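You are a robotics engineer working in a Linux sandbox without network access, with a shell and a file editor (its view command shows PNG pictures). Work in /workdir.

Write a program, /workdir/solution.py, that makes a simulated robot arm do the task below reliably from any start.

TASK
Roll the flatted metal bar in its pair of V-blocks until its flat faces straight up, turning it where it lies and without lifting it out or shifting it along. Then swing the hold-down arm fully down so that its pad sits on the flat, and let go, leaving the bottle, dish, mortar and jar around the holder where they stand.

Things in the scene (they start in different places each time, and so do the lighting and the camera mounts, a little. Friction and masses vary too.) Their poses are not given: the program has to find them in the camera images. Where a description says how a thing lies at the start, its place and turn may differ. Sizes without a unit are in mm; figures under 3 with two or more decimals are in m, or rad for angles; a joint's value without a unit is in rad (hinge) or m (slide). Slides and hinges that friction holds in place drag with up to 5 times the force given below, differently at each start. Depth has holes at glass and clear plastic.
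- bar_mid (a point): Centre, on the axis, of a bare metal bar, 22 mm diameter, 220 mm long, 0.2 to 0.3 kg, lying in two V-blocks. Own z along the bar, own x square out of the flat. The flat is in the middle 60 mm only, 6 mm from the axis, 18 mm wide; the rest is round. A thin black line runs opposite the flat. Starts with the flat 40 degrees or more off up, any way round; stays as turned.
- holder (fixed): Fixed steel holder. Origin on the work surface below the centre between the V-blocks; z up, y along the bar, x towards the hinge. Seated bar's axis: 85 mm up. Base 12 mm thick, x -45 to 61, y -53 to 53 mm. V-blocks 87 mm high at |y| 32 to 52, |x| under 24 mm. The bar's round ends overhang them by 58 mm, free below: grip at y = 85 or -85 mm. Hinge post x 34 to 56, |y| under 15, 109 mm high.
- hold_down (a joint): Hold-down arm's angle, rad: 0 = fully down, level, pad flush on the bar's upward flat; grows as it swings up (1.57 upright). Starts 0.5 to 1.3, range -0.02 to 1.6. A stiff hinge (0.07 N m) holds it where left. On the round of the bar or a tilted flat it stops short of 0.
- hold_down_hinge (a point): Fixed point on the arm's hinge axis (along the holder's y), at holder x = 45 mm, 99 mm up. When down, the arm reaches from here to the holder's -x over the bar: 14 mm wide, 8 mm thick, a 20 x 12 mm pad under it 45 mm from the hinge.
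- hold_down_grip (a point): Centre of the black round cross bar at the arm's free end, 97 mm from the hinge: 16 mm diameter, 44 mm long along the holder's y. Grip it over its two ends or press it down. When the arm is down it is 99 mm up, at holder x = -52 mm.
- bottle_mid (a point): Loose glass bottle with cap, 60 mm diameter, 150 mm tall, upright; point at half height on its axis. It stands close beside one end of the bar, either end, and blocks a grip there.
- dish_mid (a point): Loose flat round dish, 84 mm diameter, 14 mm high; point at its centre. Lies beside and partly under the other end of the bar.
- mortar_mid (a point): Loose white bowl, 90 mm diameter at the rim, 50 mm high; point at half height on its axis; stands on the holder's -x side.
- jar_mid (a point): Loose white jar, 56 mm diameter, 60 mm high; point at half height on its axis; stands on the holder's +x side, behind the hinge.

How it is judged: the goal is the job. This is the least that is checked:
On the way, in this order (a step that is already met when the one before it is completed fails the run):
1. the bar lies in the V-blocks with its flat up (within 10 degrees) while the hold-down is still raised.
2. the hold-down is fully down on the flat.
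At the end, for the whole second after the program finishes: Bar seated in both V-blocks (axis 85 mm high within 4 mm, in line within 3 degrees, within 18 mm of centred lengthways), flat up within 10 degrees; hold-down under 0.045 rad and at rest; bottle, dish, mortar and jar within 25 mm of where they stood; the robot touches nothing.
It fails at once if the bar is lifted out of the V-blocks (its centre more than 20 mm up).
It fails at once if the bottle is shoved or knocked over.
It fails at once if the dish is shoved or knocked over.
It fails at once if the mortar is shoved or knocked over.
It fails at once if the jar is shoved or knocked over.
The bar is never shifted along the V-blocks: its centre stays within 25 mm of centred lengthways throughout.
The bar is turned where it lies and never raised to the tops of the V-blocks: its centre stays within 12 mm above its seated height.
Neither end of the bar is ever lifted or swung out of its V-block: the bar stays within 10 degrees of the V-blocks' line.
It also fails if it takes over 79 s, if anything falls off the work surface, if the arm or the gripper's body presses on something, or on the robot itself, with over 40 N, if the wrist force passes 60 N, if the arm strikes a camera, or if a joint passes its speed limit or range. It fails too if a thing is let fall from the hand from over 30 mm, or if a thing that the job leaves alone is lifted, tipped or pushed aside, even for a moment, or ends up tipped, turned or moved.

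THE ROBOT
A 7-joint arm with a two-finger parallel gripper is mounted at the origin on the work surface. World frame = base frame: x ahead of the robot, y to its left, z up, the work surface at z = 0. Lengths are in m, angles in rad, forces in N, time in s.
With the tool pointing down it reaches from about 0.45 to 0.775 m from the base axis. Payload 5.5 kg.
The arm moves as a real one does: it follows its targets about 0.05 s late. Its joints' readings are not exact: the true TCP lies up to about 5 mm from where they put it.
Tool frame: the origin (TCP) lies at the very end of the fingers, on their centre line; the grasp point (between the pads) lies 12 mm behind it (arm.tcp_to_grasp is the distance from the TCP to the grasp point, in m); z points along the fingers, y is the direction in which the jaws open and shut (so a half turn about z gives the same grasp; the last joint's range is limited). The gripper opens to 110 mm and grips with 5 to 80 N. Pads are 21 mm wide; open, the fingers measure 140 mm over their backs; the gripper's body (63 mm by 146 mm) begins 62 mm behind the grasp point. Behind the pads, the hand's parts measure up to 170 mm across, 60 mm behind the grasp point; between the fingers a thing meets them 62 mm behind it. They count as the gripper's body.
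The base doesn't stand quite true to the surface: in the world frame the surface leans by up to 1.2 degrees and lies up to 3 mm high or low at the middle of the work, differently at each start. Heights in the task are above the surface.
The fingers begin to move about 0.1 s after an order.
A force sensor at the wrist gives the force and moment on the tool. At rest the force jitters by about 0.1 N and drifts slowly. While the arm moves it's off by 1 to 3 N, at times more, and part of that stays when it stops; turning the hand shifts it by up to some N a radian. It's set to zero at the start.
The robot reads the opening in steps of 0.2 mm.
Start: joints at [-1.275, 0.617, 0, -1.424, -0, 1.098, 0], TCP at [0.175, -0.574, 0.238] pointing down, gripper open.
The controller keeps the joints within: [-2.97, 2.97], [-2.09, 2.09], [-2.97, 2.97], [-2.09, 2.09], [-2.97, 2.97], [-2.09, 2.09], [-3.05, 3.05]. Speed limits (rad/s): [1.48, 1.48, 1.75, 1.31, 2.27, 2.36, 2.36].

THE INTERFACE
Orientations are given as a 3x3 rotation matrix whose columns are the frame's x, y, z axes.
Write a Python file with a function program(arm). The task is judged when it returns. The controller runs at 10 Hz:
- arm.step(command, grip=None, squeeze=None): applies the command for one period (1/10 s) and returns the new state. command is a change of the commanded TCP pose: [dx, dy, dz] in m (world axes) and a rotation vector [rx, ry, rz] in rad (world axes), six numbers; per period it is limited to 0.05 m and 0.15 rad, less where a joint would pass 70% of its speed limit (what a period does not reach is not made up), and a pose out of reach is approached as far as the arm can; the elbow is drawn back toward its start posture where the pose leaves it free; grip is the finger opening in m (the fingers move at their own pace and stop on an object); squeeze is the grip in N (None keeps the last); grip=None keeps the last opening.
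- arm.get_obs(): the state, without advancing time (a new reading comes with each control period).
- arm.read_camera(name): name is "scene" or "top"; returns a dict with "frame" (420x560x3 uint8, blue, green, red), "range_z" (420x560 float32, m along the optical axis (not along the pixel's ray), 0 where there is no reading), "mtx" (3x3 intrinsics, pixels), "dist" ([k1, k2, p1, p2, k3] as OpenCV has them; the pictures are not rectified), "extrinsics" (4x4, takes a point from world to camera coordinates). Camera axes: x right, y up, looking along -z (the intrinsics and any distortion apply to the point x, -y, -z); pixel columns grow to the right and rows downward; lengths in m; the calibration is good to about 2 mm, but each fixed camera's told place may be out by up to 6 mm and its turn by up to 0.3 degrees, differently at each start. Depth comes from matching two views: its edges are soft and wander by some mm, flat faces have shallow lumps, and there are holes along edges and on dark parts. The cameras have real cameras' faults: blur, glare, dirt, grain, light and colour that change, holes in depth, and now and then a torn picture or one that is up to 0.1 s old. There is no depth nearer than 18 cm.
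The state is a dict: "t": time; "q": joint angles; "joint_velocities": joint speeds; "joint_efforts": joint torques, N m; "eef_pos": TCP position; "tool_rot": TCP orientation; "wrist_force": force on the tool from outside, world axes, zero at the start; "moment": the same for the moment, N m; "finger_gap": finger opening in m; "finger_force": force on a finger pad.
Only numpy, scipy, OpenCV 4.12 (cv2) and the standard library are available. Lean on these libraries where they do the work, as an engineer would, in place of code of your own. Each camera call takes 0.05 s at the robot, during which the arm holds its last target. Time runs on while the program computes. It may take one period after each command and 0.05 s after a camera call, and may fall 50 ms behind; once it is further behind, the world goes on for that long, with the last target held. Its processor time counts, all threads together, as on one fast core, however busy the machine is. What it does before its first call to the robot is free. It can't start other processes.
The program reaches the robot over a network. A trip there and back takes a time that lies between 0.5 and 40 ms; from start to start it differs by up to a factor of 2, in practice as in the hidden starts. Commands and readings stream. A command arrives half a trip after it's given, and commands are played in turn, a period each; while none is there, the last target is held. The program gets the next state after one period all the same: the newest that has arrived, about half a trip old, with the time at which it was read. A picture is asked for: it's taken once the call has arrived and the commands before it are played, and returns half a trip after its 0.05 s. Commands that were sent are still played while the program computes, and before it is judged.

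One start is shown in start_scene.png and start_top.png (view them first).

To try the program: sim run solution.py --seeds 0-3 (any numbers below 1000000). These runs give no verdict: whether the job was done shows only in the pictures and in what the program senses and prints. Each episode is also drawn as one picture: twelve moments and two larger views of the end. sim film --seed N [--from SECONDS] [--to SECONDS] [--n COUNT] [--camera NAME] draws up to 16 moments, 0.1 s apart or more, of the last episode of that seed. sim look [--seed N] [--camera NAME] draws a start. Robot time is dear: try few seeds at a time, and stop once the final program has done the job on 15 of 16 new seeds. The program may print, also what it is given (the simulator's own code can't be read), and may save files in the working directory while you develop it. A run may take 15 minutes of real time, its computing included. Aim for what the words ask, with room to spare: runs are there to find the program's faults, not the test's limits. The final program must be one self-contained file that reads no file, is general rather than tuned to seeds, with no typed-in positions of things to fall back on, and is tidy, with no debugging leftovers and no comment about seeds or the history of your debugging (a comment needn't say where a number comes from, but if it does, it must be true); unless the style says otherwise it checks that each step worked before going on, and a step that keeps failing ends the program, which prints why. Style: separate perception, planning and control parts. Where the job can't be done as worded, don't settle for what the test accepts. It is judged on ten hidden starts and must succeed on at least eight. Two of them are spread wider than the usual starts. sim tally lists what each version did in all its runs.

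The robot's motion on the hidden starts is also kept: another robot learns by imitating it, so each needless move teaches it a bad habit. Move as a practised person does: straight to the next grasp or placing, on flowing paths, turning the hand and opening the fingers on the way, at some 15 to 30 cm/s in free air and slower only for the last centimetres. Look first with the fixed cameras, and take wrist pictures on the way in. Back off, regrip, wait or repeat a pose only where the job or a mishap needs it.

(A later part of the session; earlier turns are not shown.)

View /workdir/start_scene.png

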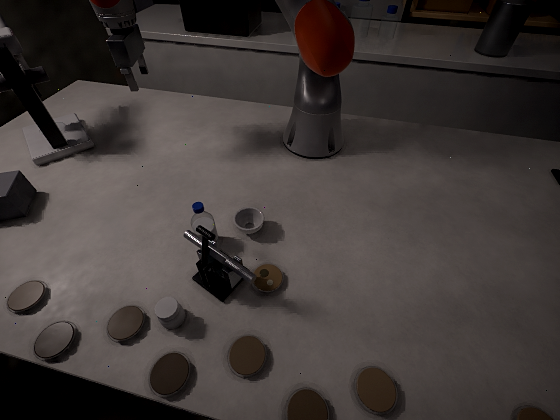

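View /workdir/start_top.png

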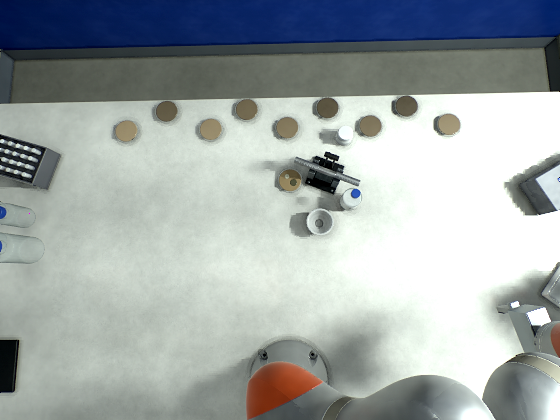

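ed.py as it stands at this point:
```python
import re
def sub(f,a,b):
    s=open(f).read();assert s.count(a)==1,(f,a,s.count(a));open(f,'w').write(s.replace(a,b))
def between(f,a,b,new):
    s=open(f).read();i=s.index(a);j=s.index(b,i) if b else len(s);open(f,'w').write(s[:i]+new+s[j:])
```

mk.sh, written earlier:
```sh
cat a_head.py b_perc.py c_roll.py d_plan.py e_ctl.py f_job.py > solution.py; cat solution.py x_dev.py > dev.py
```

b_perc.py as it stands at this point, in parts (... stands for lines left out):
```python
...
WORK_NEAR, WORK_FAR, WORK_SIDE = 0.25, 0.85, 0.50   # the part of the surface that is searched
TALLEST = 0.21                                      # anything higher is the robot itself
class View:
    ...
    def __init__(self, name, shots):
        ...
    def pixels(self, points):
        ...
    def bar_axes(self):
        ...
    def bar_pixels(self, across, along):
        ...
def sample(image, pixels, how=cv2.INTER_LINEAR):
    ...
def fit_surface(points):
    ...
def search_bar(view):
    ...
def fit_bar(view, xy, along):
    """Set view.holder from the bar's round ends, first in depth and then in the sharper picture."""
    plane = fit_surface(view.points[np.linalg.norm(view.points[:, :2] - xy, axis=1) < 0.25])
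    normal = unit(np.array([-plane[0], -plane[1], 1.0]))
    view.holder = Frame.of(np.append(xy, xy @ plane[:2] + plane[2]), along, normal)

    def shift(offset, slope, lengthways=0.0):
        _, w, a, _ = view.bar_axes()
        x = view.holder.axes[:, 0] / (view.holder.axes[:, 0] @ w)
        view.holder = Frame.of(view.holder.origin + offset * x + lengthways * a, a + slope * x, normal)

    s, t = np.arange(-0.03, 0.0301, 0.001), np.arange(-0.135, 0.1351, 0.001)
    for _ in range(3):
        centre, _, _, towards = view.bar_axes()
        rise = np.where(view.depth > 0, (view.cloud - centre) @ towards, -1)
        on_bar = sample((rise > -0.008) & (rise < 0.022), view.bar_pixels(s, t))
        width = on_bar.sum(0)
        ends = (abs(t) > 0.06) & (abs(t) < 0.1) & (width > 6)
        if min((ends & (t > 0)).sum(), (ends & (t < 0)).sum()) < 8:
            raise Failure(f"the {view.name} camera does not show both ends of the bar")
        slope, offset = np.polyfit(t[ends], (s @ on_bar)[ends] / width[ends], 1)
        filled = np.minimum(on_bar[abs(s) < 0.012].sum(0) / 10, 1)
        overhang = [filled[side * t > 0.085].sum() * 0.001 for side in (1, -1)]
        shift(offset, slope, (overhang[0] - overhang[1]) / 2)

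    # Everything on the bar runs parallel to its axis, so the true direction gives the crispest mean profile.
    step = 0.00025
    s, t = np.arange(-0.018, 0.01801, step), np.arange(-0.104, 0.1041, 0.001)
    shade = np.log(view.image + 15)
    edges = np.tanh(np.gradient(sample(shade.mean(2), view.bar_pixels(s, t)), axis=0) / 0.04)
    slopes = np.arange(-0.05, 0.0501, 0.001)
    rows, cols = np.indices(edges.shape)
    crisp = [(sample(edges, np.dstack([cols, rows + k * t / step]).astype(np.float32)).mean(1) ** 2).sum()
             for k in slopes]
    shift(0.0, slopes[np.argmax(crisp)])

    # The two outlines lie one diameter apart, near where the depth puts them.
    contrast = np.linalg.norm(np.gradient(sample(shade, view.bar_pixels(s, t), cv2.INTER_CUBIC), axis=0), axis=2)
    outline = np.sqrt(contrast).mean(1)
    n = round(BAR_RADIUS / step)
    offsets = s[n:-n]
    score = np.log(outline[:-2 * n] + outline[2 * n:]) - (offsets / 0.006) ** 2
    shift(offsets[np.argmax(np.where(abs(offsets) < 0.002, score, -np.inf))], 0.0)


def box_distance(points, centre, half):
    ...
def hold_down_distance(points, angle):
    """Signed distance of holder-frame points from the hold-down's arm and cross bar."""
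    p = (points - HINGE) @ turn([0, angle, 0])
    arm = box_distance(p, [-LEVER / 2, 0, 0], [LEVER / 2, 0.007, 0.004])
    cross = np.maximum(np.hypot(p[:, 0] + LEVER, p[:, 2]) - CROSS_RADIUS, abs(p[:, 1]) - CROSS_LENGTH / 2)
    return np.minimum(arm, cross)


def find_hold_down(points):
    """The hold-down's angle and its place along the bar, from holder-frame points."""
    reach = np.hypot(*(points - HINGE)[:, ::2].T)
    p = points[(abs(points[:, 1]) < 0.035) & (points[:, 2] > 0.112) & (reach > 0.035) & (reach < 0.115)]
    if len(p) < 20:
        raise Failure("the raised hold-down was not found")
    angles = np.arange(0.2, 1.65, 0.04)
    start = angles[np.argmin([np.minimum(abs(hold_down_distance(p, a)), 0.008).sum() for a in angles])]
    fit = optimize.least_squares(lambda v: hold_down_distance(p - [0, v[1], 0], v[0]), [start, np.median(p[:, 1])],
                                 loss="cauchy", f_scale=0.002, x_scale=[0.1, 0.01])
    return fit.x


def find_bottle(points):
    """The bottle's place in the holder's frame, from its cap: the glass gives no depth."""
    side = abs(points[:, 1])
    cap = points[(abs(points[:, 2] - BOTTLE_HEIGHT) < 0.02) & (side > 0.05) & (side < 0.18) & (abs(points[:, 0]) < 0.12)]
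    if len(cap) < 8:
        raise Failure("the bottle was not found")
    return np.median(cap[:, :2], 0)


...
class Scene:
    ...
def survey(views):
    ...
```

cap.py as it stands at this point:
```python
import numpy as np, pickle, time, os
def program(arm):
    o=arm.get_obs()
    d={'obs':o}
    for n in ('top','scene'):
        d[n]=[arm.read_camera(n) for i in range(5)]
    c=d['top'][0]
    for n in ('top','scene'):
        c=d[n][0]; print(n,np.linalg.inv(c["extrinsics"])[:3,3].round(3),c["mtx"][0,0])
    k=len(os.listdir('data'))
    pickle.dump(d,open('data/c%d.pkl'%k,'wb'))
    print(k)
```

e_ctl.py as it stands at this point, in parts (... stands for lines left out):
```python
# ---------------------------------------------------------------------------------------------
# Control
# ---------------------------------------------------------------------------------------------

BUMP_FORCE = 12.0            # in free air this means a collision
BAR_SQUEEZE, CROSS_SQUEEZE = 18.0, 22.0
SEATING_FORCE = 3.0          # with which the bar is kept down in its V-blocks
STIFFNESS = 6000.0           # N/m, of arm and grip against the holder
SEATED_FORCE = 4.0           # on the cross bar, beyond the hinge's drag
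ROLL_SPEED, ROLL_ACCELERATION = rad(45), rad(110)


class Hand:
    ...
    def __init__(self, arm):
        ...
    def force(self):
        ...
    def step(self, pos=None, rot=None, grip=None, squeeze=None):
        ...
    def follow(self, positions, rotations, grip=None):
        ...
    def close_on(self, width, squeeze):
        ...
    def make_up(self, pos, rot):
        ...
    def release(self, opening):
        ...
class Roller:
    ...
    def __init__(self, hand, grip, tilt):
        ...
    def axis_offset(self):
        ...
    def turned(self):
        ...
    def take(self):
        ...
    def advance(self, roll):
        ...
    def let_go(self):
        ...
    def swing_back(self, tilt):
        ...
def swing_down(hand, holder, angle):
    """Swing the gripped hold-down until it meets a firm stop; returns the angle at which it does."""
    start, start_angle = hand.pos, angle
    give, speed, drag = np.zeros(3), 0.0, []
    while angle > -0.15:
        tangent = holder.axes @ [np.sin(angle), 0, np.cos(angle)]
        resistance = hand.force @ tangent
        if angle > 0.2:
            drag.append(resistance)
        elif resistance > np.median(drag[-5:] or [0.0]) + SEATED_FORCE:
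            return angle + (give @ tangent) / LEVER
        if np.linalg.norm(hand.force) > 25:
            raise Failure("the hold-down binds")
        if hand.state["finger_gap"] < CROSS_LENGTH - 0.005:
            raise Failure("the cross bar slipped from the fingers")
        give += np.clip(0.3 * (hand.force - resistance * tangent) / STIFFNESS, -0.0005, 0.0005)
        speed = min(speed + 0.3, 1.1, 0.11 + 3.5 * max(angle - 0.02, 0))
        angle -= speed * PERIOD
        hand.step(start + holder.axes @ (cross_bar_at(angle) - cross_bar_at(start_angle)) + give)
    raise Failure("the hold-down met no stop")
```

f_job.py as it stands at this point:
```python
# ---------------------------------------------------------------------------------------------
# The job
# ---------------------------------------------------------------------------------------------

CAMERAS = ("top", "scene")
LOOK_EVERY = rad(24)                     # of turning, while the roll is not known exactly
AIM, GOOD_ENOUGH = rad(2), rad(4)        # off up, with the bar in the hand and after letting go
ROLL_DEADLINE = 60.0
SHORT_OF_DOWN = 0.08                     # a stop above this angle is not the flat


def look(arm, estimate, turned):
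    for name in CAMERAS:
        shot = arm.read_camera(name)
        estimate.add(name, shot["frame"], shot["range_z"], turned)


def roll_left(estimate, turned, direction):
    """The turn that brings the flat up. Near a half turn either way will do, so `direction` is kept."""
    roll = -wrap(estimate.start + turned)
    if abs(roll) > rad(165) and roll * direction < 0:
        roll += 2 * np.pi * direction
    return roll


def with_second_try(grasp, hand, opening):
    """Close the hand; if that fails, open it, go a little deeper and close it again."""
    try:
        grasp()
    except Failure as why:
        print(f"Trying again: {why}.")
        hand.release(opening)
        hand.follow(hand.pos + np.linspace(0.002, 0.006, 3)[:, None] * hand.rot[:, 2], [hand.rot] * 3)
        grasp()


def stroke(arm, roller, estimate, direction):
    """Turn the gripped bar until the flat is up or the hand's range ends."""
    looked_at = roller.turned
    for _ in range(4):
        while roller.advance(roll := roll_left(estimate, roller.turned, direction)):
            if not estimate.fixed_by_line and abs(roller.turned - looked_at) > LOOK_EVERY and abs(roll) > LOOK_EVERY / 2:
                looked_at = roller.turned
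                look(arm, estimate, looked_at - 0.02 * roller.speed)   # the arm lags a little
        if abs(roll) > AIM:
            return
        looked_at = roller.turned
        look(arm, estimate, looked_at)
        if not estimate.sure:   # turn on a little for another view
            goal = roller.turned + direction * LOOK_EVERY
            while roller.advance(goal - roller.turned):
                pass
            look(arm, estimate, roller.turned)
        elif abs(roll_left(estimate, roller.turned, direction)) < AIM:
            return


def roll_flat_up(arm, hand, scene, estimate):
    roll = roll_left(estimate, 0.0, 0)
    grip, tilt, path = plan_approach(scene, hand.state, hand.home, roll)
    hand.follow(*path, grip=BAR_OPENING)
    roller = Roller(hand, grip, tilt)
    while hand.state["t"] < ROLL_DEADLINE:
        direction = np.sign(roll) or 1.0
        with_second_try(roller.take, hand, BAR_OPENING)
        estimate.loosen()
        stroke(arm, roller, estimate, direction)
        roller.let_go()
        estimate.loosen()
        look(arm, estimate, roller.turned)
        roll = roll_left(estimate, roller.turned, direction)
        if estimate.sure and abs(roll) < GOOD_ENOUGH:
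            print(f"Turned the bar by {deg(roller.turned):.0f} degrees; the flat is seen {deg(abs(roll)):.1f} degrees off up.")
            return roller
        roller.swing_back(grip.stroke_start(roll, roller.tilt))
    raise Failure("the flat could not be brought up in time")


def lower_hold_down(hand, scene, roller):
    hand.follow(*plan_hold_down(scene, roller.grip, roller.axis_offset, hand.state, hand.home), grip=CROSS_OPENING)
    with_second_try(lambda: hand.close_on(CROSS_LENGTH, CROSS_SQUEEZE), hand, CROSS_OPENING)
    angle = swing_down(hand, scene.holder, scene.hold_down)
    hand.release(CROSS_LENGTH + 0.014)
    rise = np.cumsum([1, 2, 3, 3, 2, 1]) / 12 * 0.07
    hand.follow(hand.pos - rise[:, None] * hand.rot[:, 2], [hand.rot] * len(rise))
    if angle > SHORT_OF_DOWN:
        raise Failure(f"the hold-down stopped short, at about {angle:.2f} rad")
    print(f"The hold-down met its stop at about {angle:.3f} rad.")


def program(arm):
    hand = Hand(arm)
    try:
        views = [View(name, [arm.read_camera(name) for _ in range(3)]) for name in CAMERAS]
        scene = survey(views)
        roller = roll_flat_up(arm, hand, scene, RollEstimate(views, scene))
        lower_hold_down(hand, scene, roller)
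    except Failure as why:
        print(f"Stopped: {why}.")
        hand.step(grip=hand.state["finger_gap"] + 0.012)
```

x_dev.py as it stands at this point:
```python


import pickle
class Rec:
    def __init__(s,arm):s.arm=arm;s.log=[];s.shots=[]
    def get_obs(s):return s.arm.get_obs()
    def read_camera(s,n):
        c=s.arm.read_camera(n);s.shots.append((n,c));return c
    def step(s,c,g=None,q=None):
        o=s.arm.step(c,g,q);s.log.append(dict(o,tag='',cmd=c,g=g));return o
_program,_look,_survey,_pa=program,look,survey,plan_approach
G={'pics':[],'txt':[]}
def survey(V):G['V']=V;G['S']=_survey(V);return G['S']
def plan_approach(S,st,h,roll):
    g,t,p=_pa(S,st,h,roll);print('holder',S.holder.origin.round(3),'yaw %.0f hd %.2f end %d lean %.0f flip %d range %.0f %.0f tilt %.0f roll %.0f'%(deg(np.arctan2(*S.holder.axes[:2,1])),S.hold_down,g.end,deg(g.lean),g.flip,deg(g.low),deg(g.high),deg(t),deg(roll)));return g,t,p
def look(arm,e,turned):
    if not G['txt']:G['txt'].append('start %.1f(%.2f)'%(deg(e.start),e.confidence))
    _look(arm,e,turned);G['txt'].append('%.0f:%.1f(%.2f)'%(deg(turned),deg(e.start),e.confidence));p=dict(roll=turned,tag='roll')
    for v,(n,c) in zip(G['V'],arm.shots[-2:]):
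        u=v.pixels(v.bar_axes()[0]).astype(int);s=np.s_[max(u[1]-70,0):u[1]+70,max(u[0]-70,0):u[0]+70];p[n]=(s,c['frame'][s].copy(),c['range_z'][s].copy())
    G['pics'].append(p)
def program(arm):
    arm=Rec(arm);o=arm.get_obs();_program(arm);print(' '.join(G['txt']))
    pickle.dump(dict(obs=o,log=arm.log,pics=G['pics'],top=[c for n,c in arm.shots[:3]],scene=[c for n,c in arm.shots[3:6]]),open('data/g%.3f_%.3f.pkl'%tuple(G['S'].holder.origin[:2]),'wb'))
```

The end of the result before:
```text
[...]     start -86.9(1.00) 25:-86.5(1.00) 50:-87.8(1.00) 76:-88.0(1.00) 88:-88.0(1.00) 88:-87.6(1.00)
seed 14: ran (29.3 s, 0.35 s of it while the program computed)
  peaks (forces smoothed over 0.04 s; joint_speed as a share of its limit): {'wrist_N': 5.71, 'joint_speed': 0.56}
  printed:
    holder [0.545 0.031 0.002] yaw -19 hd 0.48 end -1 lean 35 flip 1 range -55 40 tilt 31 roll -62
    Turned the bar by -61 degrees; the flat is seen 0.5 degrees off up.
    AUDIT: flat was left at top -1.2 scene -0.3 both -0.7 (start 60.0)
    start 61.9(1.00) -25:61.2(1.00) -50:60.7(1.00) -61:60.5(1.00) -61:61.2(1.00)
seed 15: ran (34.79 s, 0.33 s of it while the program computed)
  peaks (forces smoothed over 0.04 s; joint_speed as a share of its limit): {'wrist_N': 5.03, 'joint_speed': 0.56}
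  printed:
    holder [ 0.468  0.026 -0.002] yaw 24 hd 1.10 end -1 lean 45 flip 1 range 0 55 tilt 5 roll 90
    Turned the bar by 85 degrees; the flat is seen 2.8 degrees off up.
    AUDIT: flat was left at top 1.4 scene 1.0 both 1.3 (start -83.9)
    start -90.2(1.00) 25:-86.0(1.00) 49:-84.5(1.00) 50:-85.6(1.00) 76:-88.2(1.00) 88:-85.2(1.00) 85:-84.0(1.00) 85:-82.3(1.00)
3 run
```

```bash
cd /workdir; cat > p7.py <<'E'
exec(open('common.py').read());exec(open('c_roll.py').read())
rows=[]
for f in sorted(glob.glob('data/[af]*.pkl')):
    D,V,S=load(f);row=[];txt=f[5:]
    for v in V:
        o0=v.holder.origin.copy();c,w,a,to=v.bar_axes();best=[]
        for off in np.arange(-.0025,.0026,.00025):
            v.holder.origin=o0+off*w;W=BarWatch(v,S);W.middle=W.middle&False
            L=sum(W.score(p[v.name]['frame'],p[v.name]['range_z'],p['roll'],True) for p in D['pics'] if p['tag']=='roll');best.append((L.max()-np.median(L),off*1e3,deg(ROLLS[L.argmax()])))
        v.holder.origin=o0;txt+='  %s at0 %.0f best off %.2f -> %.0f'%(v.name,best[10][2],*max(best)[1:])
        if f[5]=='a':
            s=np.arange(-.022,.022,.0002);im=sample(v.image,v.bar_pixels(s,np.arange(-.125,.125,.0003)),2);im=(np.clip(im/np.percentile(im,99),0,1)**.8*255).astype(np.uint8);im[[55,165],::4]=(0,0,255);row.append(im)
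    print(txt)
    if row:rows.append(np.hstack(row))
cv2.imwrite('v.png',np.vstack(rows))
E
python3 p7.py
```

View /workdir/v.png

```text
a0.468_0.026.pkl  top at0 -84 best off -0.00 -> -84  scene at0 -84 best off -1.00 -> -78
a0.478_0.149.pkl  top at0 -96 best off -0.50 -> -94  scene at0 -86 best off 0.50 -> -90
a0.545_0.031.pkl  top at0 60 best off -0.75 -> 64  scene at0 60 best off 0.75 -> 56
f0.445_0.030.pkl  top at0 120 best off -0.25 -> 122  scene at0 122 best off 0.25 -> 120
f0.479_-0.003.pkl  top at0 44 best off -0.50 -> 46  scene at0 44 best off 0.75 -> 40
f0.511_-0.159.pkl  top at0 138 best off -0.25 -> 140  scene at0 140 best off 1.00 -> 134
f0.533_0.047.pkl  top at0 -88 best off -0.75 -> -84  scene at0 -86 best off -0.25 -> -84
f0.572_0.034.pkl  top at0 86 best off -0.25 -> 88  scene at0 82 best off -0.75 -> 88
f0.577_0.192.pkl  top at0 -166 best off -0.75 -> -162  scene at0 -172 best off -0.50 -> -168
f0.580_0.065.pkl  top at0 108 best off 0.75 -> 104  scene at0 108 best off 0.25 -> 106
f0.602_-0.073.pkl  top at0 -176 best off -0.00 -> -176  scene at0 -178 best off -0.25 -> -176
```

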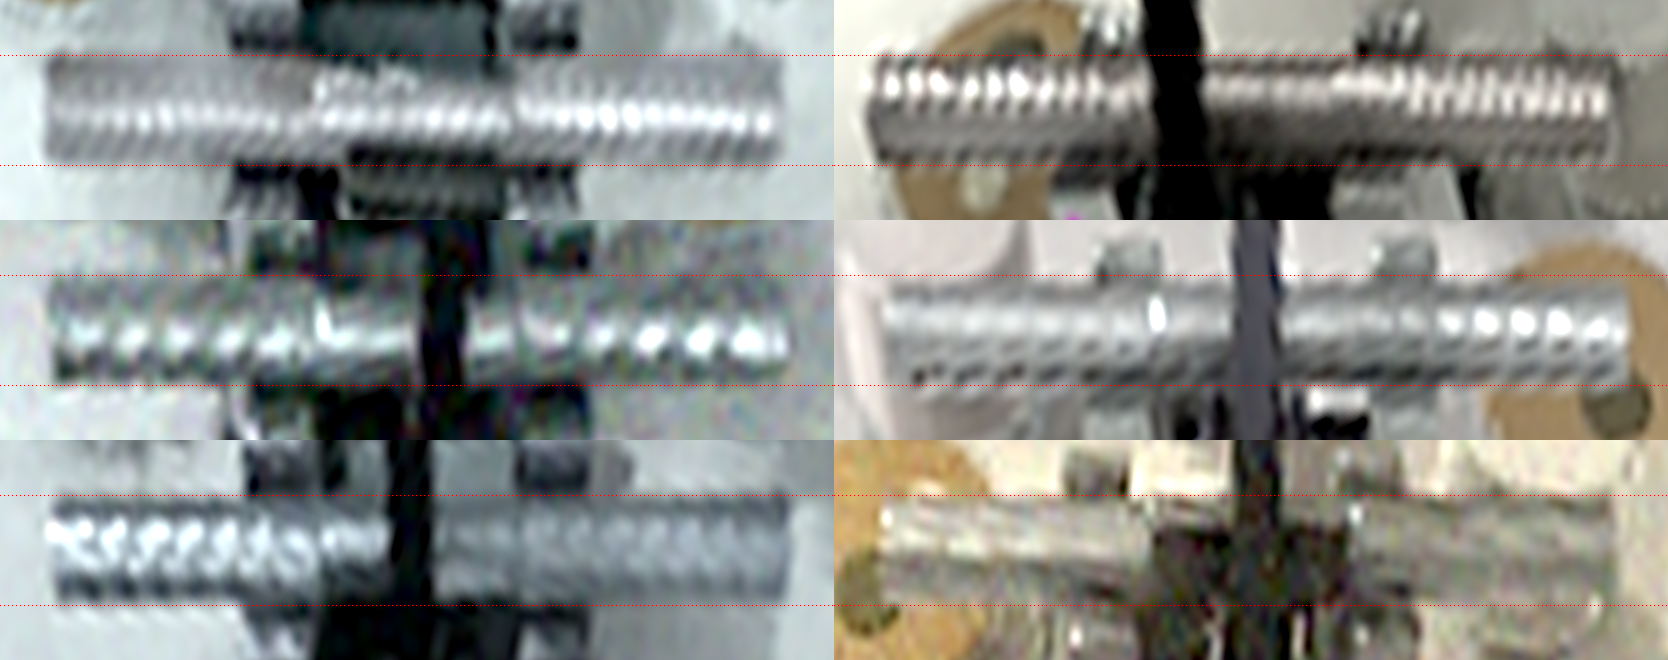

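```bash
cd /workdir; cat > p8.py <<'E'
exec(open('common.py').read())
src=open('b_perc.py').read().replace("    shift(offsets[np.argmax(np.where(abs(offsets) < 0.002, score, -np.inf))], 0.0)","    view.off=offsets[np.argmax(np.where(abs(offsets) < 0.002, score, -np.inf))]");exec(src)
fs=sorted(glob.glob('data/[fg]*.pkl'))+['data/c%d.pkl'%k for k in (3,4,8,9)];rows=[]
for f in fs:
    d=pickle.load(open(f,'rb'));V=[View(n,d[n][:3]) for n in ('top','scene')];S=survey(V);row=[]
    for v in V:
        s=np.arange(-.016,.01601,.0001);t=np.arange(-.104,.1041,.001);I=sample(np.log(v.image+15),v.bar_pixels(s,t),2)
        im=np.full((105,800,3),255,np.uint8)
        for x in (-11,11):cv2.line(im,(int(400+(x+v.off*1e3)*25),0),(int(400+(x+v.off*1e3)*25),105),(0,200,0));cv2.line(im,(400+x*25,90),(400+x*25,105),(0,0,0))
        for M,col in ((t<-.06,(255,0,0)),(t>.06,(0,0,255)),((abs(t)>.034)&(abs(t)<.05),(150,150,150))):
            g=np.linalg.norm(np.gradient(ndimage.gaussian_filter1d(I[:,M].mean(1),2,axis=0),axis=0),axis=1)*10
            cv2.polylines(im,[np.c_[400+s*25000,103-np.sqrt(g)*110].astype(np.int32)],False,col)
        cv2.putText(im,f[5:18]+' '+v.name,(330,12),0,.45,(0,0,0));row.append(im)
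    rows.append(np.hstack(row))
cv2.imwrite('v.png',np.vstack(rows))
E
python3 p8.py
```

View /workdir/v.png

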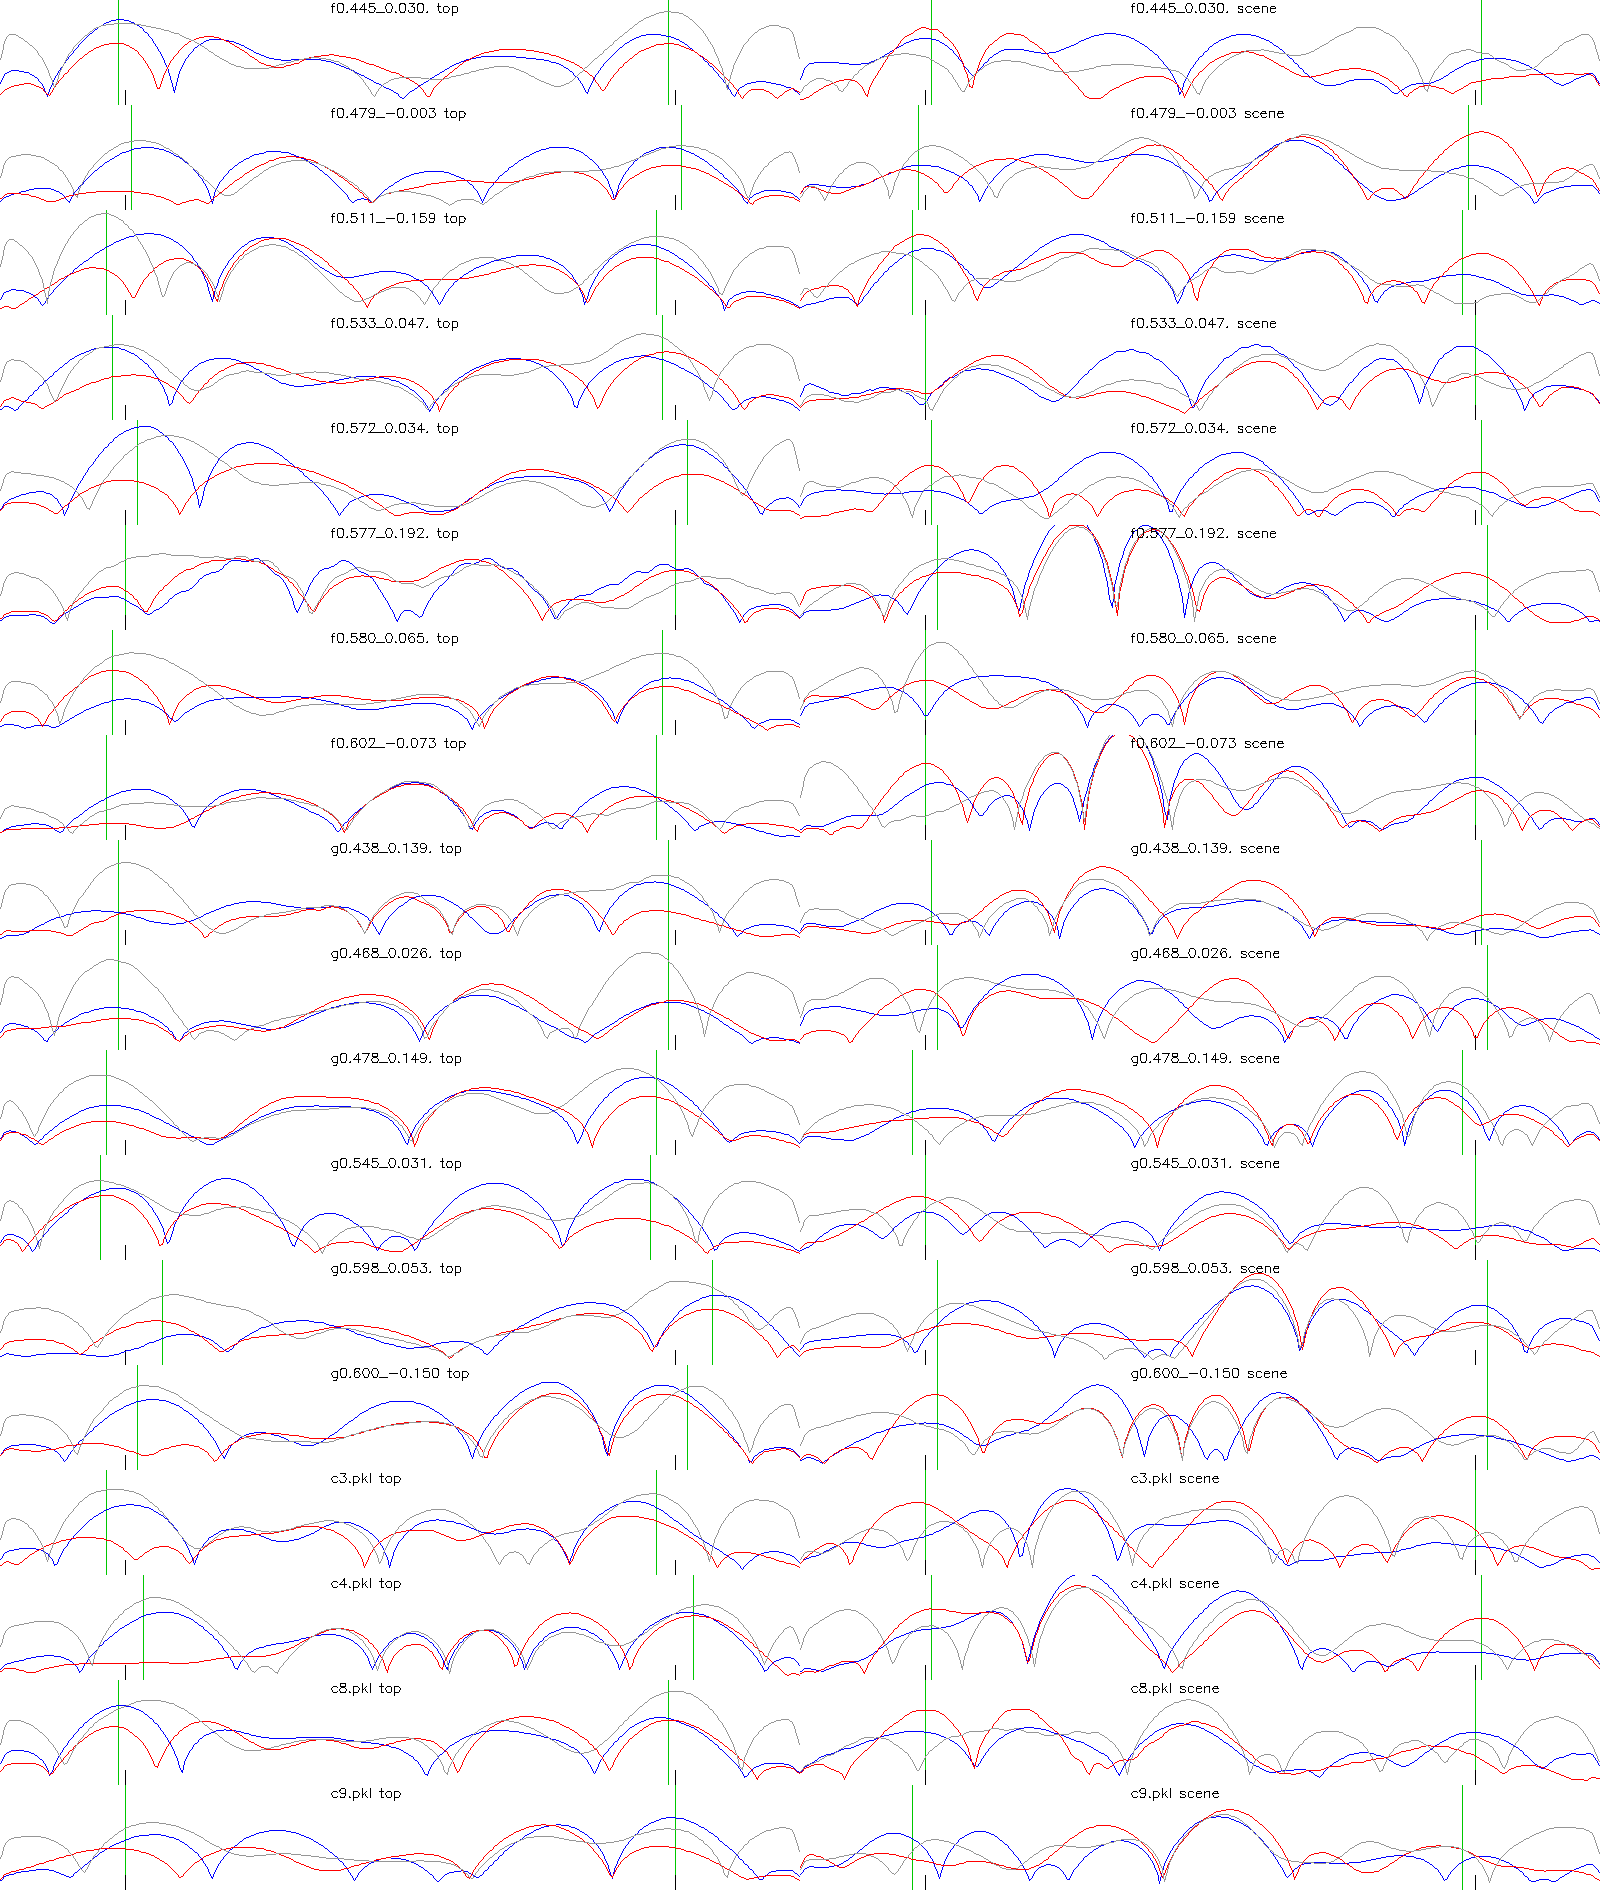

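```bash
cd /workdir; python3 - <<'E'
from ed import *
f='b_perc.py'
sub(f,'''    shift(offsets[np.argmax(np.where(abs(offsets) < 0.002, score, -np.inf))], 0.0)
''','''    depth_error, outline_error = 0.0005 * np.linalg.norm(view.centre - view.bar_axes()[0]) ** 2, 0.0004
    trust = depth_error ** 2 / (depth_error ** 2 + outline_error ** 2)
    shift(trust * offsets[np.argmax(np.where(abs(offsets) < 0.0022, score, -np.inf))], 0.0)
''')
between(f,'def find_hold_down','def find_bottle','''def find_hold_down(points):
    """The hold-down's angle and its place along the bar, from holder-frame points."""
    reach = np.hypot(*(points - HINGE)[:, ::2].T)
    above_bar = (points[:, 2] > 0.112) | ((points[:, 2] > 0.092) & (points[:, 0] < -0.03))
    p = points[(abs(points[:, 1]) < 0.035) & above_bar & (reach > 0.035) & (reach < 0.115)]
    if len(p) < 20:
        raise Failure("the hold-down was not found")
    angles = np.arange(0.0, 1.65, 0.04)
    start = angles[np.argmin([np.minimum(abs(hold_down_distance(p, a)), 0.008).sum() for a in angles])]
    fit = optimize.least_squares(lambda v: hold_down_distance(p - [0, v[1], 0], v[0]), [start, np.median(p[:, 1])],
                                 loss="cauchy", f_scale=0.002, x_scale=[0.1, 0.01])
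    return fit.x


''')
sub('e_ctl.py','18.0, 22.0','18.0, 14.0')
f='f_job.py'
sub(f,'rad(2), rad(4) ','rad(2.5), rad(4)')
between(f,'SHORT_OF_DOWN =','\n\n\ndef look','SEEN_DOWN = 0.06                         # hold-down angle that the camera cannot tell from fully down')
between(f,'def lower_hold_down','def program','''def lower_hold_down(hand, scene, roller):
    hand.follow(*plan_hold_down(scene, roller.grip, roller.axis_offset, hand.state, hand.home), grip=CROSS_OPENING)
    with_second_try(lambda: hand.close_on(CROSS_LENGTH, CROSS_SQUEEZE), hand, CROSS_OPENING)
    swing_down(hand, scene.holder, scene.hold_down)
    hand.release(CROSS_LENGTH + 0.014)
    rise = np.cumsum([1, 2, 3, 3, 2, 1]) / 12 * 0.07
    hand.follow(hand.pos - rise[:, None] * hand.rot[:, 2], [hand.rot] * len(rise))


def check_hold_down(arm, view):
    """With the hand lifted clear, see that the stop it met was the flat."""
    points = view.holder.local(View(view.name, [arm.read_camera(view.name) for _ in range(3)]).points)
    angle, _ = find_hold_down(points[points[:, 2] < HINGE[2] + 0.035])
    if angle > SEEN_DOWN:
        raise Failure(f"the hold-down stopped short, at about {angle:.2f} rad")
    print(f"Done: the hold-down is seen at {angle:.3f} rad.")


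''')
sub(f,'''scene, roller)
    except''','''scene, roller)
        check_hold_down(arm, views[1])
    except''')
f='e_ctl.py'
sub(f,'firm stop; returns the angle at which it does."""','firm stop, giving way to any force off its arc."""')
sub(f,'return angle + (give @ tangent) / LEVER','return')
sub(f,'while angle > -0.15:','while angle > -0.22:   # the cross bar creeps some mm in the fingers')
sub(f,'0.11 + 3.5 * max(angle - 0.02, 0)','0.12 + 3.5 * max(angle, 0)')
sub('x_dev.py',"scene=[c for n,c in arm.shots[3:6]]","scene=[c for n,c in arm.shots[3:6]],end=[c for n,c in arm.shots[-3:]]")
E
sh mk.sh; python3 p7.py | sed 's/best off [-0-9.]* -> [-0-9]*//g'; sim run dev.py --seeds 18-21 | grep -v picture
```

```text
a0.468_0.026.pkl  top at0 -84   scene at0 -82 
a0.478_0.149.pkl  top at0 -98   scene at0 -88 
a0.545_0.031.pkl  top at0 58   scene at0 60 
f0.445_0.030.pkl  top at0 120   scene at0 122 
f0.479_-0.003.pkl  top at0 44   scene at0 44 
f0.511_-0.159.pkl  top at0 136   scene at0 138 
f0.533_0.047.pkl  top at0 -88   scene at0 -86 
f0.572_0.034.pkl  top at0 86   scene at0 84 
f0.577_0.192.pkl  top at0 -166   scene at0 -168 
f0.580_0.065.pkl  top at0 108   scene at0 110 
f0.602_-0.073.pkl  top at0 -176   scene at0 -178 
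seed 18: ran (20.47 s, 0.4 s of it while the program computed)
  peaks (forces smoothed over 0.04 s; joint_speed as a share of its limit): {'wrist_N': 20.44, 'joint_speed': 0.54}
  printed:
    holder [ 0.516  0.149 -0.001] yaw 22 hd 0.93 end -1 lean 0 flip -1 range -10 55 tilt -10 roll 115
    Turned the bar by 116 degrees; the flat is seen 0.4 degrees off up.
    Done: the hold-down is seen at -0.020 rad.
    start -115.1(1.00) 65:-115.7(1.00) 116:-115.2(1.00) 116:-116.1(1.00)
seed 19: ran (24.82 s, 0.35 s of it while the program computed)
  peaks (forces smoothed over 0.04 s; joint_speed as a share of its limit): {'wrist_N': 20.84, 'joint_speed': 0.57}
  printed:
    holder [0.465 0.196 0.001] yaw 23 hd 0.97 end -1 lean 0 flip -1 range 0 55 tilt 55 roll -162
    Turned the bar by -163 degrees; the flat is seen 0.0 degrees off up.
    Done: the hold-down is seen at -0.033 rad.
    start 161.7(1.00) -55:163.0(1.00) -110:162.9(1.00) -163:162.6(1.00) -163:162.8(1.00)
seed 20: ran (20.63 s, 0.35 s of it while the program computed)
  peaks (forces smoothed over 0.04 s; joint_speed as a share of its limit): {'wrist_N': 15.48, 'joint_speed': 0.51}
  printed:
    holder [0.47  0.015 0.002] yaw -1 hd 0.52 end 1 lean 45 flip -1 range -55 50 tilt 45 roll -124
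    Turned the bar by -121 degrees; the flat is seen 2.6 degrees off up.
    Done: the hold-down is seen at -0.023 rad.
    start 123.5(1.00) -25:121.2(1.00) -50:120.1(1.00) -76:119.2(1.00) -100:120.8(1.00) -121:119.3(1.00) -121:118.2(1.00)
seed 21: ran (20.73 s, 0.35 s of it while the program computed)
  peaks (forces smoothed over 0.04 s; joint_speed as a share of its limit): {'wrist_N': 15.39, 'joint_speed': 0.59}
  printed:
    holder [ 0.552 -0.043  0.002] yaw 21 hd 0.63 end 1 lean 12 flip -1 range -55 40 tilt -45 roll 129
    Turned the bar by 129 degrees; the flat is seen 0.0 degrees off up.
    Done: the hold-down is seen at -0.018 rad.
    start -128.6(1.00) 85:-128.6(1.00) 129:-128.6(1.00) 129:-128.6(1.00)
4 run
```

```bash
cd /workdir; cat > p9.py <<'E'
exec(open('common.py').read());exec(open('c_roll.py').read())
rows=[]
for f in sorted(glob.glob('data/[afg]*.pkl')):
    D,V,S=load(f);s=np.arange(-.016,.016,.0001);t=-S.free_end*np.arange(.06,.104,.001);row=[]
    for v in V:
        px=v.bar_pixels(s,t);P=lambda im:np.log(sample(im,px,2).clip(0)+15).mean(1)
        g=lambda p:np.gradient(p,axis=0);p0=P(v.image);o=[];st=[p0]
        for p in D['pics']:
            q=P(p[v.name]['frame']);st.append(q);a,b=g(p0),g(q);o.append((np.argmax([(a[30:-30]*np.roll(b,-k,0)[30:-30]).sum() for k in range(-25,26)])-25)/10)
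        print(f[5:18],v.name[:3],' '.join('%.1f'%x for x in o[:26]))
        if f.startswith('data/a0.478'):
            im=np.exp(np.array(st));im=cv2.resize((np.clip(im/im.max(),0,1)*255).astype(np.uint8),(640,600),interpolation=0);im[::4,[100,320,540]]=(0,0,255);row.append(im)
    if row:cv2.imwrite('v.png',np.hstack(row));print([round(deg(p['roll'])) for p in D['pics']])
E
python3 p9.py
```

View /workdir/v.png

```text
a0.468_0.026. top 0.1 0.2 -0.2 -0.1 0.2 -0.1 -0.4 0.0 0.3 0.3 0.8 -0.5 0.7 2.5 -1.4 0.1 0.8 0.5
a0.468_0.026. sce 0.2 0.0 0.0 -0.5 0.1 0.0 0.0 0.0 0.4 -0.6 0.1 -0.3 0.3 1.2 0.4 0.5 -0.6 1.2
a0.478_0.149. top -0.6 -1.0 -1.1 -1.1 -0.3 -0.6 -0.7 -0.3 -0.6 -0.5 -0.6 -0.5 -0.8 -0.8 -0.6 -0.4
a0.478_0.149. sce -1.1 -2.4 -2.5 -1.5 -0.3 -1.2 -0.7 -0.8 -0.6 -1.2 -0.9 -1.0 0.3 -1.0 -1.2 0.6
[25, 50, 76, 88, 88, 168, 184, 200, 216, 232, 248, 264, 280, 296, 312, 328]
a0.545_0.031. top 0.4 0.6 0.3 0.0 0.8 0.5 0.6 0.3 0.7 -0.3 1.6 -0.1 0.2 0.9 0.3
a0.545_0.031. sce 0.2 0.1 0.0 0.0 0.1 0.0 0.4 -0.2 -2.3 -0.2 2.1 0.5 -0.3 -0.6 -0.5
f0.445_0.030. top 0.0 1.2 2.5 -0.1 1.0 0.8 0.5 0.4 -0.1 -1.1 0.1 0.6 0.6 0.2 0.1 0.9 0.6 0.8 0.4 0.3 -0.1 0.0 0.5 0.2 0.6 0.5
f0.445_0.030. sce -0.3 0.0 -0.5 -0.1 0.2 1.4 1.4 1.3 -0.7 -0.1 0.4 -0.5 -0.1 -0.1 0.1 0.0 0.0 0.0 0.0 -0.7 -0.6 -0.1 0.2 -0.1 0.0 0.1
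f0.479_-0.003 top -0.1 0.0 -0.3 -0.3 -0.7 -0.8 -0.6 -0.7 -0.3 0.4 0.9 0.9 -0.2 -0.3 0.1 0.0 -1.3 -1.1 -0.4 -0.1 -0.1 0.2 0.1 0.5 0.2 0.0
f0.479_-0.003 sce 0.0 0.1 -0.5 0.0 -1.1 -0.8 -0.3 -1.5 -1.0 -0.1 -0.3 -0.6 -0.5 0.1 0.8 -0.8 -0.3 -0.9 -0.5 -1.9 -0.8 -0.4 -0.3 0.6 1.3 -0.5
f0.511_-0.159 top -0.1 -1.0 0.0 0.7 0.7 1.1 0.8 1.2 1.1 0.6 1.2 0.5 0.5 0.5 0.3 0.7 0.7 1.0 1.2 0.8 1.3 1.2 0.8 0.1 0.2 0.9
f0.511_-0.159 sce -0.4 -0.4 0.1 -0.1 0.2 0.5 -0.1 0.2 0.3 0.0 0.4 0.2 0.1 0.0 0.1 0.5 -0.2 0.2 0.5 -0.2 -0.3 0.2 -0.3 -0.6 -0.8 0.7
f0.533_0.047. top 0.1 0.2 0.3 0.2 0.5 0.1 -0.2 0.3 0.4 0.0 -0.5 -0.3 -0.7 0.9 0.1 -0.3 -0.1 -0.4 -0.4 -0.5 -0.3 -0.2 0.0 0.3 0.3 0.4
f0.533_0.047. sce 0.0 -1.2 1.2 0.0 -1.2 0.6 0.6 0.0 -1.2 -1.2 -1.9 0.6 -0.6 -1.2 0.0 -0.6 0.6 0.0 -1.2 -1.2 -0.6 0.6 0.0 0.0 0.0 -0.6
f0.572_0.034. top 0.3 0.5 0.4 0.4 0.5 0.0 -0.1 -0.1 -0.5 0.4 0.5 0.6 0.5 0.2 0.3 -0.2 -0.3 -0.2 -0.6 0.4 0.5 0.8 0.7 0.2 0.3 -0.3
f0.572_0.034. sce 0.1 -0.7 0.4 -0.7 0.0 -0.6 -1.4 -0.5 -1.3 0.0 0.0 -1.1 0.2 -1.0 -0.3 -0.9 -1.8 -0.4 -1.3 0.1 0.2 -1.0 0.9 -0.3 -1.7 -2.5
f0.577_0.192. top -0.3 0.2 1.4 0.9 1.9 2.0 2.1 1.4 1.2 0.0 0.1 1.2 0.9 1.4 1.5 0.9 1.9 1.5 0.8 -0.1 0.0 1.4 1.0 1.2 1.4 0.7
f0.577_0.192. sce -1.0 -1.2 -2.5 0.4 0.3 0.4 -0.2 0.3 0.1 -0.2 -0.9 0.2 0.2 -0.4 0.3 0.2 -0.7 0.4 0.1 -0.2 -0.7 0.4 0.3 -0.3 0.1 0.3
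f0.580_0.065. top 0.0 -0.5 -0.3 -0.4 -1.1 -0.6 -0.8 -0.8 -1.6 -1.2 -1.2 -0.8 -0.2 -0.5 -0.5 -0.2 -0.6 -0.8 -0.8 -0.3 -0.4 -0.7 -0.3 -0.6 -0.9 -0.5
f0.580_0.065. sce 0.0 0.2 0.0 0.2 0.5 0.2 0.6 -1.7 -0.7 0.2 0.3 -1.7 -0.3 0.5 0.0 0.1 0.4 1.0 -1.0 -0.2 -0.4 0.0 -0.2 0.1 0.3 -0.5
f0.602_-0.073 top 0.0 -1.8 2.5 2.5 1.8 0.0 2.5 0.3 -0.9 -0.8 -1.0 1.8 1.0 -0.5 1.6 0.0 2.5 0.6 -0.5 -0.5 -0.6 1.5 1.0 -0.5 0.9 -0.1
f0.602_-0.073 sce 0.0 -1.8 -2.5 0.1 -0.7 -2.5 -0.6 -1.5 0.2 0.3 0.4 -0.5 -2.3 0.2 -0.7 0.9 -0.5 -1.5 0.2 0.3 0.0 -0.4 -2.2 -0.1 -0.9 0.8
g0.438_0.139. top 0.1 -0.2 0.0
g0.438_0.139. sce -2.5 -2.5 -2.5
g0.465_0.196. top 0.3 -0.3 -0.2 -0.4
g0.465_0.196. sce -0.2 0.0 -1.0 -1.0
g0.468_0.026. top 0.0 0.2 -0.2 -0.2 0.2 -0.1 -0.4
g0.468_0.026. sce 0.2 0.0 -0.1 -0.5 0.1 0.0 0.0
g0.470_0.015. top 0.1 0.4 0.7 0.5 0.4 0.4
g0.470_0.015. sce 0.3 0.1 -0.2 0.3 0.2 0.4
g0.478_0.149. top -0.4 -0.8 -1.1 -1.0 -0.3
g0.478_0.149. sce -1.2 -2.2 -2.3 -1.4 -0.4
g0.516_0.149. top 0.0 1.0 -0.5
g0.516_0.149. sce -0.4 -0.2 -0.6
g0.545_0.031. top 0.4 0.6 0.3 0.0
g0.545_0.031. sce 0.2 0.1 0.0 0.0
g0.552_-0.043 top -0.9 0.2 -0.1
g0.552_-0.043 sce -2.5 0.1 -0.3
g0.598_0.053. top 0.2 -0.3 -0.3 -0.4
g0.598_0.053. sce 0.5 0.2 0.2 0.2
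g0.600_-0.150 top 0.6 0.5 0.3
g0.600_-0.150 sce -1.0 -0.6 -0.5
```

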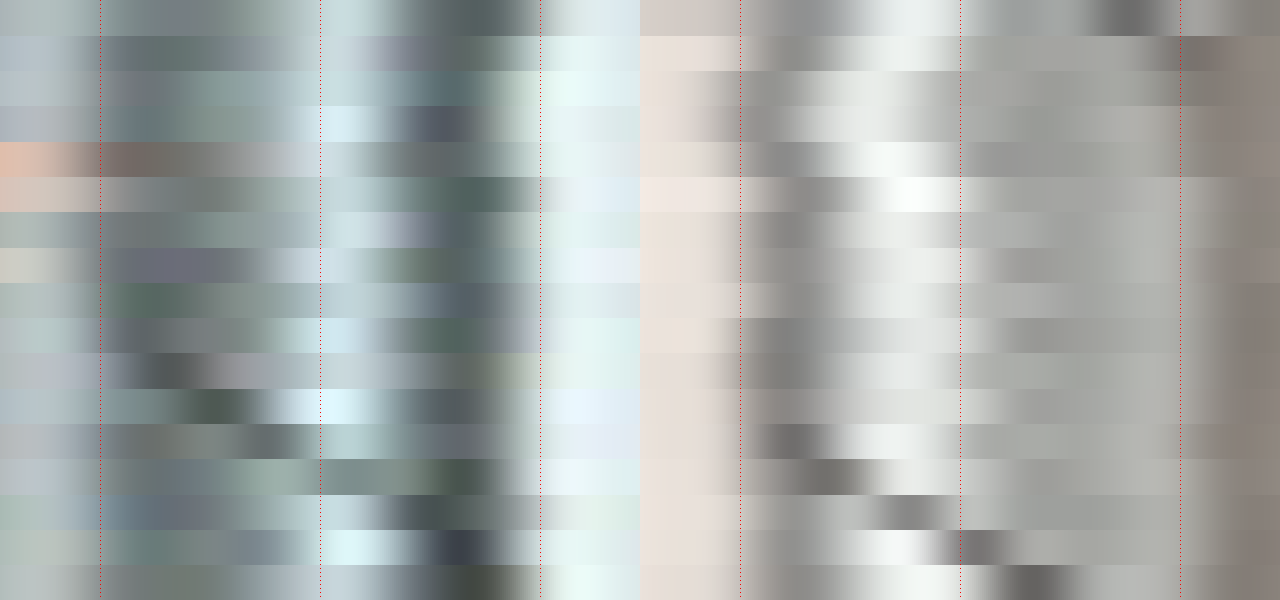

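```bash
cd /workdir; cat > p10.py <<'E'
import pickle,glob,numpy as np
np.set_printoptions(precision=1,suppress=True,linewidth=200)
for f in sorted(glob.glob('data/[afg]*.pkl')):
    L=pickle.load(open(f,'rb'))['log'];ff=np.array([o['finger_force'] for o in L])>0;F=np.array([o['wrist_force'] for o in L])
    a=np.where(~ff[:-1]&ff[1:])[0];b=np.where(ff[:-1]&~ff[1:])[0]+1
    print(f[5:18],*[F[j]-F[i-1:i+1].mean(0) for i,j in list(zip(a,b))[:3]],'max free',np.abs(F[~ff]).max().round(1))
E
python3 p10.py; python3 - <<'E'
from ed import *
sub('e_ctl.py','18.0, 14.0','10.0, 14.0');sub('e_ctl.py','SEATING_FORCE = 3.0','SEATING_FORCE = 1.8')
E
sh mk.sh; cat dev.py x_audit.py | sed "s#data/g%#data/a%#" > audit.py; sim run audit.py --seeds 12-13 | grep -v picture; python3 p9.py | grep '^a0.4[37]'
```

```text
a0.468_0.026. [ 0.1 -0.2  0. ] [ 0.2  0.1 -0.2] [ 0.2 -0.  -0.2] max free 1.1
a0.478_0.149. [ 1.  -0.3 -0.3] [ 0.8 -0.  -0.4] [ 0.7 -0.3 -0.4] max free 1.7
a0.545_0.031. [-0.   0.1  0. ] [ 0.3  0.5 -0.2] [-0.   0.1  0.1] max free 1.4
f0.445_0.030. [ 0.1  0.2 -0.4] [ 0.1  0.1 -0.3] [ 0.1 -0.2 -0.5] max free 1.4
f0.479_-0.003 [ 0.1 -0.2  0.2] [ 0.3 -0.2  0.7] [ 0.7 -0.1  0.6] max free 1.8
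f0.511_-0.159 [-0.2  0.1  0.1] [ 0.5 -0.1  0.5] [ 0.4 -0.   0.1] max free 1.4
f0.533_0.047. [ 0.  -0.  -0.4] [ 0.2 -0.  -0.6] [ 0.1 -0.2 -0.2] max free 1.5
f0.572_0.034. [-0.2 -0.3 -0.1] [ 0.5  0.1 -0.4] [-0.1 -0.2 -0.3] max free 1.5
f0.577_0.192. [-0.2  0.1  0.1] [0.  0.  0.3] [0.1 0.1 0.3] max free 1.5
f0.580_0.065. [ 1.1 -0.3  0.3] [ 1.  -0.4  0.1] [ 0.9 -0.1 -0. ] max free 1.4
f0.602_-0.073 [-0.1  0.1  0. ] [-0.3  0.3 -0. ] [-0.3 -0.1 -0.2] max free 1.7
g0.438_0.139. [ 0.  -0.1 -0.1] [ 0.1 -0.2 -0.4] [0.4 0.  0.3] max free 1.4
g0.465_0.196. [-0.2  0.1 -0.4] [-0. -0.  0.] [0.  0.  0.1] max free 1.5
g0.468_0.026. [ 0.3  0.2 -0.1] [ 0.1 -0.2 -0.2] [-0.1 -0.1  0. ] max free 1.2
g0.470_0.015. [-1.   0.1 -0.1] [-0.2  0.1 -0.3] [-0.  -0.5  0.1] max free 1.7
g0.478_0.149. [ 0.9 -0.1 -0.1] [-0.1 -0.1 -0.1] max free 1.6
g0.516_0.149. [-0.2  0.2  0. ] [-0.4 -0.  -0.4] [ 0.2  0.2 -0.1] max free 1.7
g0.545_0.031. [-0.   0.1  0. ] [-0.1 -0.4  0. ] [0.1 0.  0.1] max free 1.4
g0.552_-0.043 [ 0.1  0.2 -0. ] [-0.6  0.1  0.1] [ 0.1 -0.1 -0.1] max free 1.4
g0.598_0.053. [-0.3 -0.1 -0.1] [-0.3 -0.1  0. ] [-0.   0.2 -0. ] max free 1.4
g0.600_-0.150 [-0.2  0.1 -0.1] [-0.1  0.  -0. ] [-0.2 -0.  -0.1] max free 1.7
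seed 12: ran (36.36 s, 0.35 s of it while the program computed)
  peaks (forces smoothed over 0.04 s; joint_speed as a share of its limit): {'wrist_N': 4.09, 'joint_speed': 0.6}
  printed:
    holder [ 0.438  0.139 -0.002] yaw 17 hd 0.63 end 1 lean 25 flip -1 range -55 55 tilt -35 roll 170
    Turned the bar by 170 degrees; the flat is seen 0.1 degrees off up.
    AUDIT: flat was left at top -0.1 scene 0.8 both 0.4 (start -169.3)
    Stopped: the hold-down stopped short, at about 0.56 rad.
    start -169.8(1.00) 90:-169.7(1.00) 170:-169.8(1.00) 170:-169.8(1.00)
seed 13: ran (35.38 s, 0.33 s of it while the program computed)
  peaks (forces smoothed over 0.04 s; joint_speed as a share of its limit): {'wrist_N': 5.43, 'joint_speed': 0.61}
  printed:
    holder [0.478 0.149 0.001] yaw 12 hd 0.55 end 1 lean 12 flip -1 range -55 50 tilt -33 roll 89
    Turned the bar by 88 degrees; the flat is seen 1.6 degrees off up.
    AUDIT: flat was left at top -10.7 scene -1.5 both -4.5 (start -92.7)
    Stopped: the hold-down stopped short, at about 0.52 rad.
    start -89.0(1.00) 25:-88.9(1.00) 50:-89.3(1.00) 76:-89.1(1.00) 83:-88.1(1.00) 88:-87.1(1.00) 88:-86.5(1.00)
2 run
a0.438_0.139. top 2.5 0.9 0.2 0.1 -0.6 0.3 -0.5 0.5 -0.2 0.7 -0.2 -1.9 -0.2 0.3
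a0.438_0.139. sce -2.5 -2.5 -2.5 -2.5 -2.5 -2.5 -2.5 -2.5 -2.5 -2.5 -0.2 2.5 -2.5 0.1
a0.478_0.149. top -0.6 -0.7 -1.0 -1.3 0.5 -2.5 -0.3 2.3 -0.3 -0.5 -0.3 -0.3 -0.1 -0.6 0.3 -0.6 -0.2
a0.478_0.149. sce -1.4 -2.3 -2.1 -0.7 -0.7 -0.4 -0.8 -0.1 -0.8 -0.4 -1.0 -0.4 -0.6 0.5 -1.0 -1.4 0.7
```

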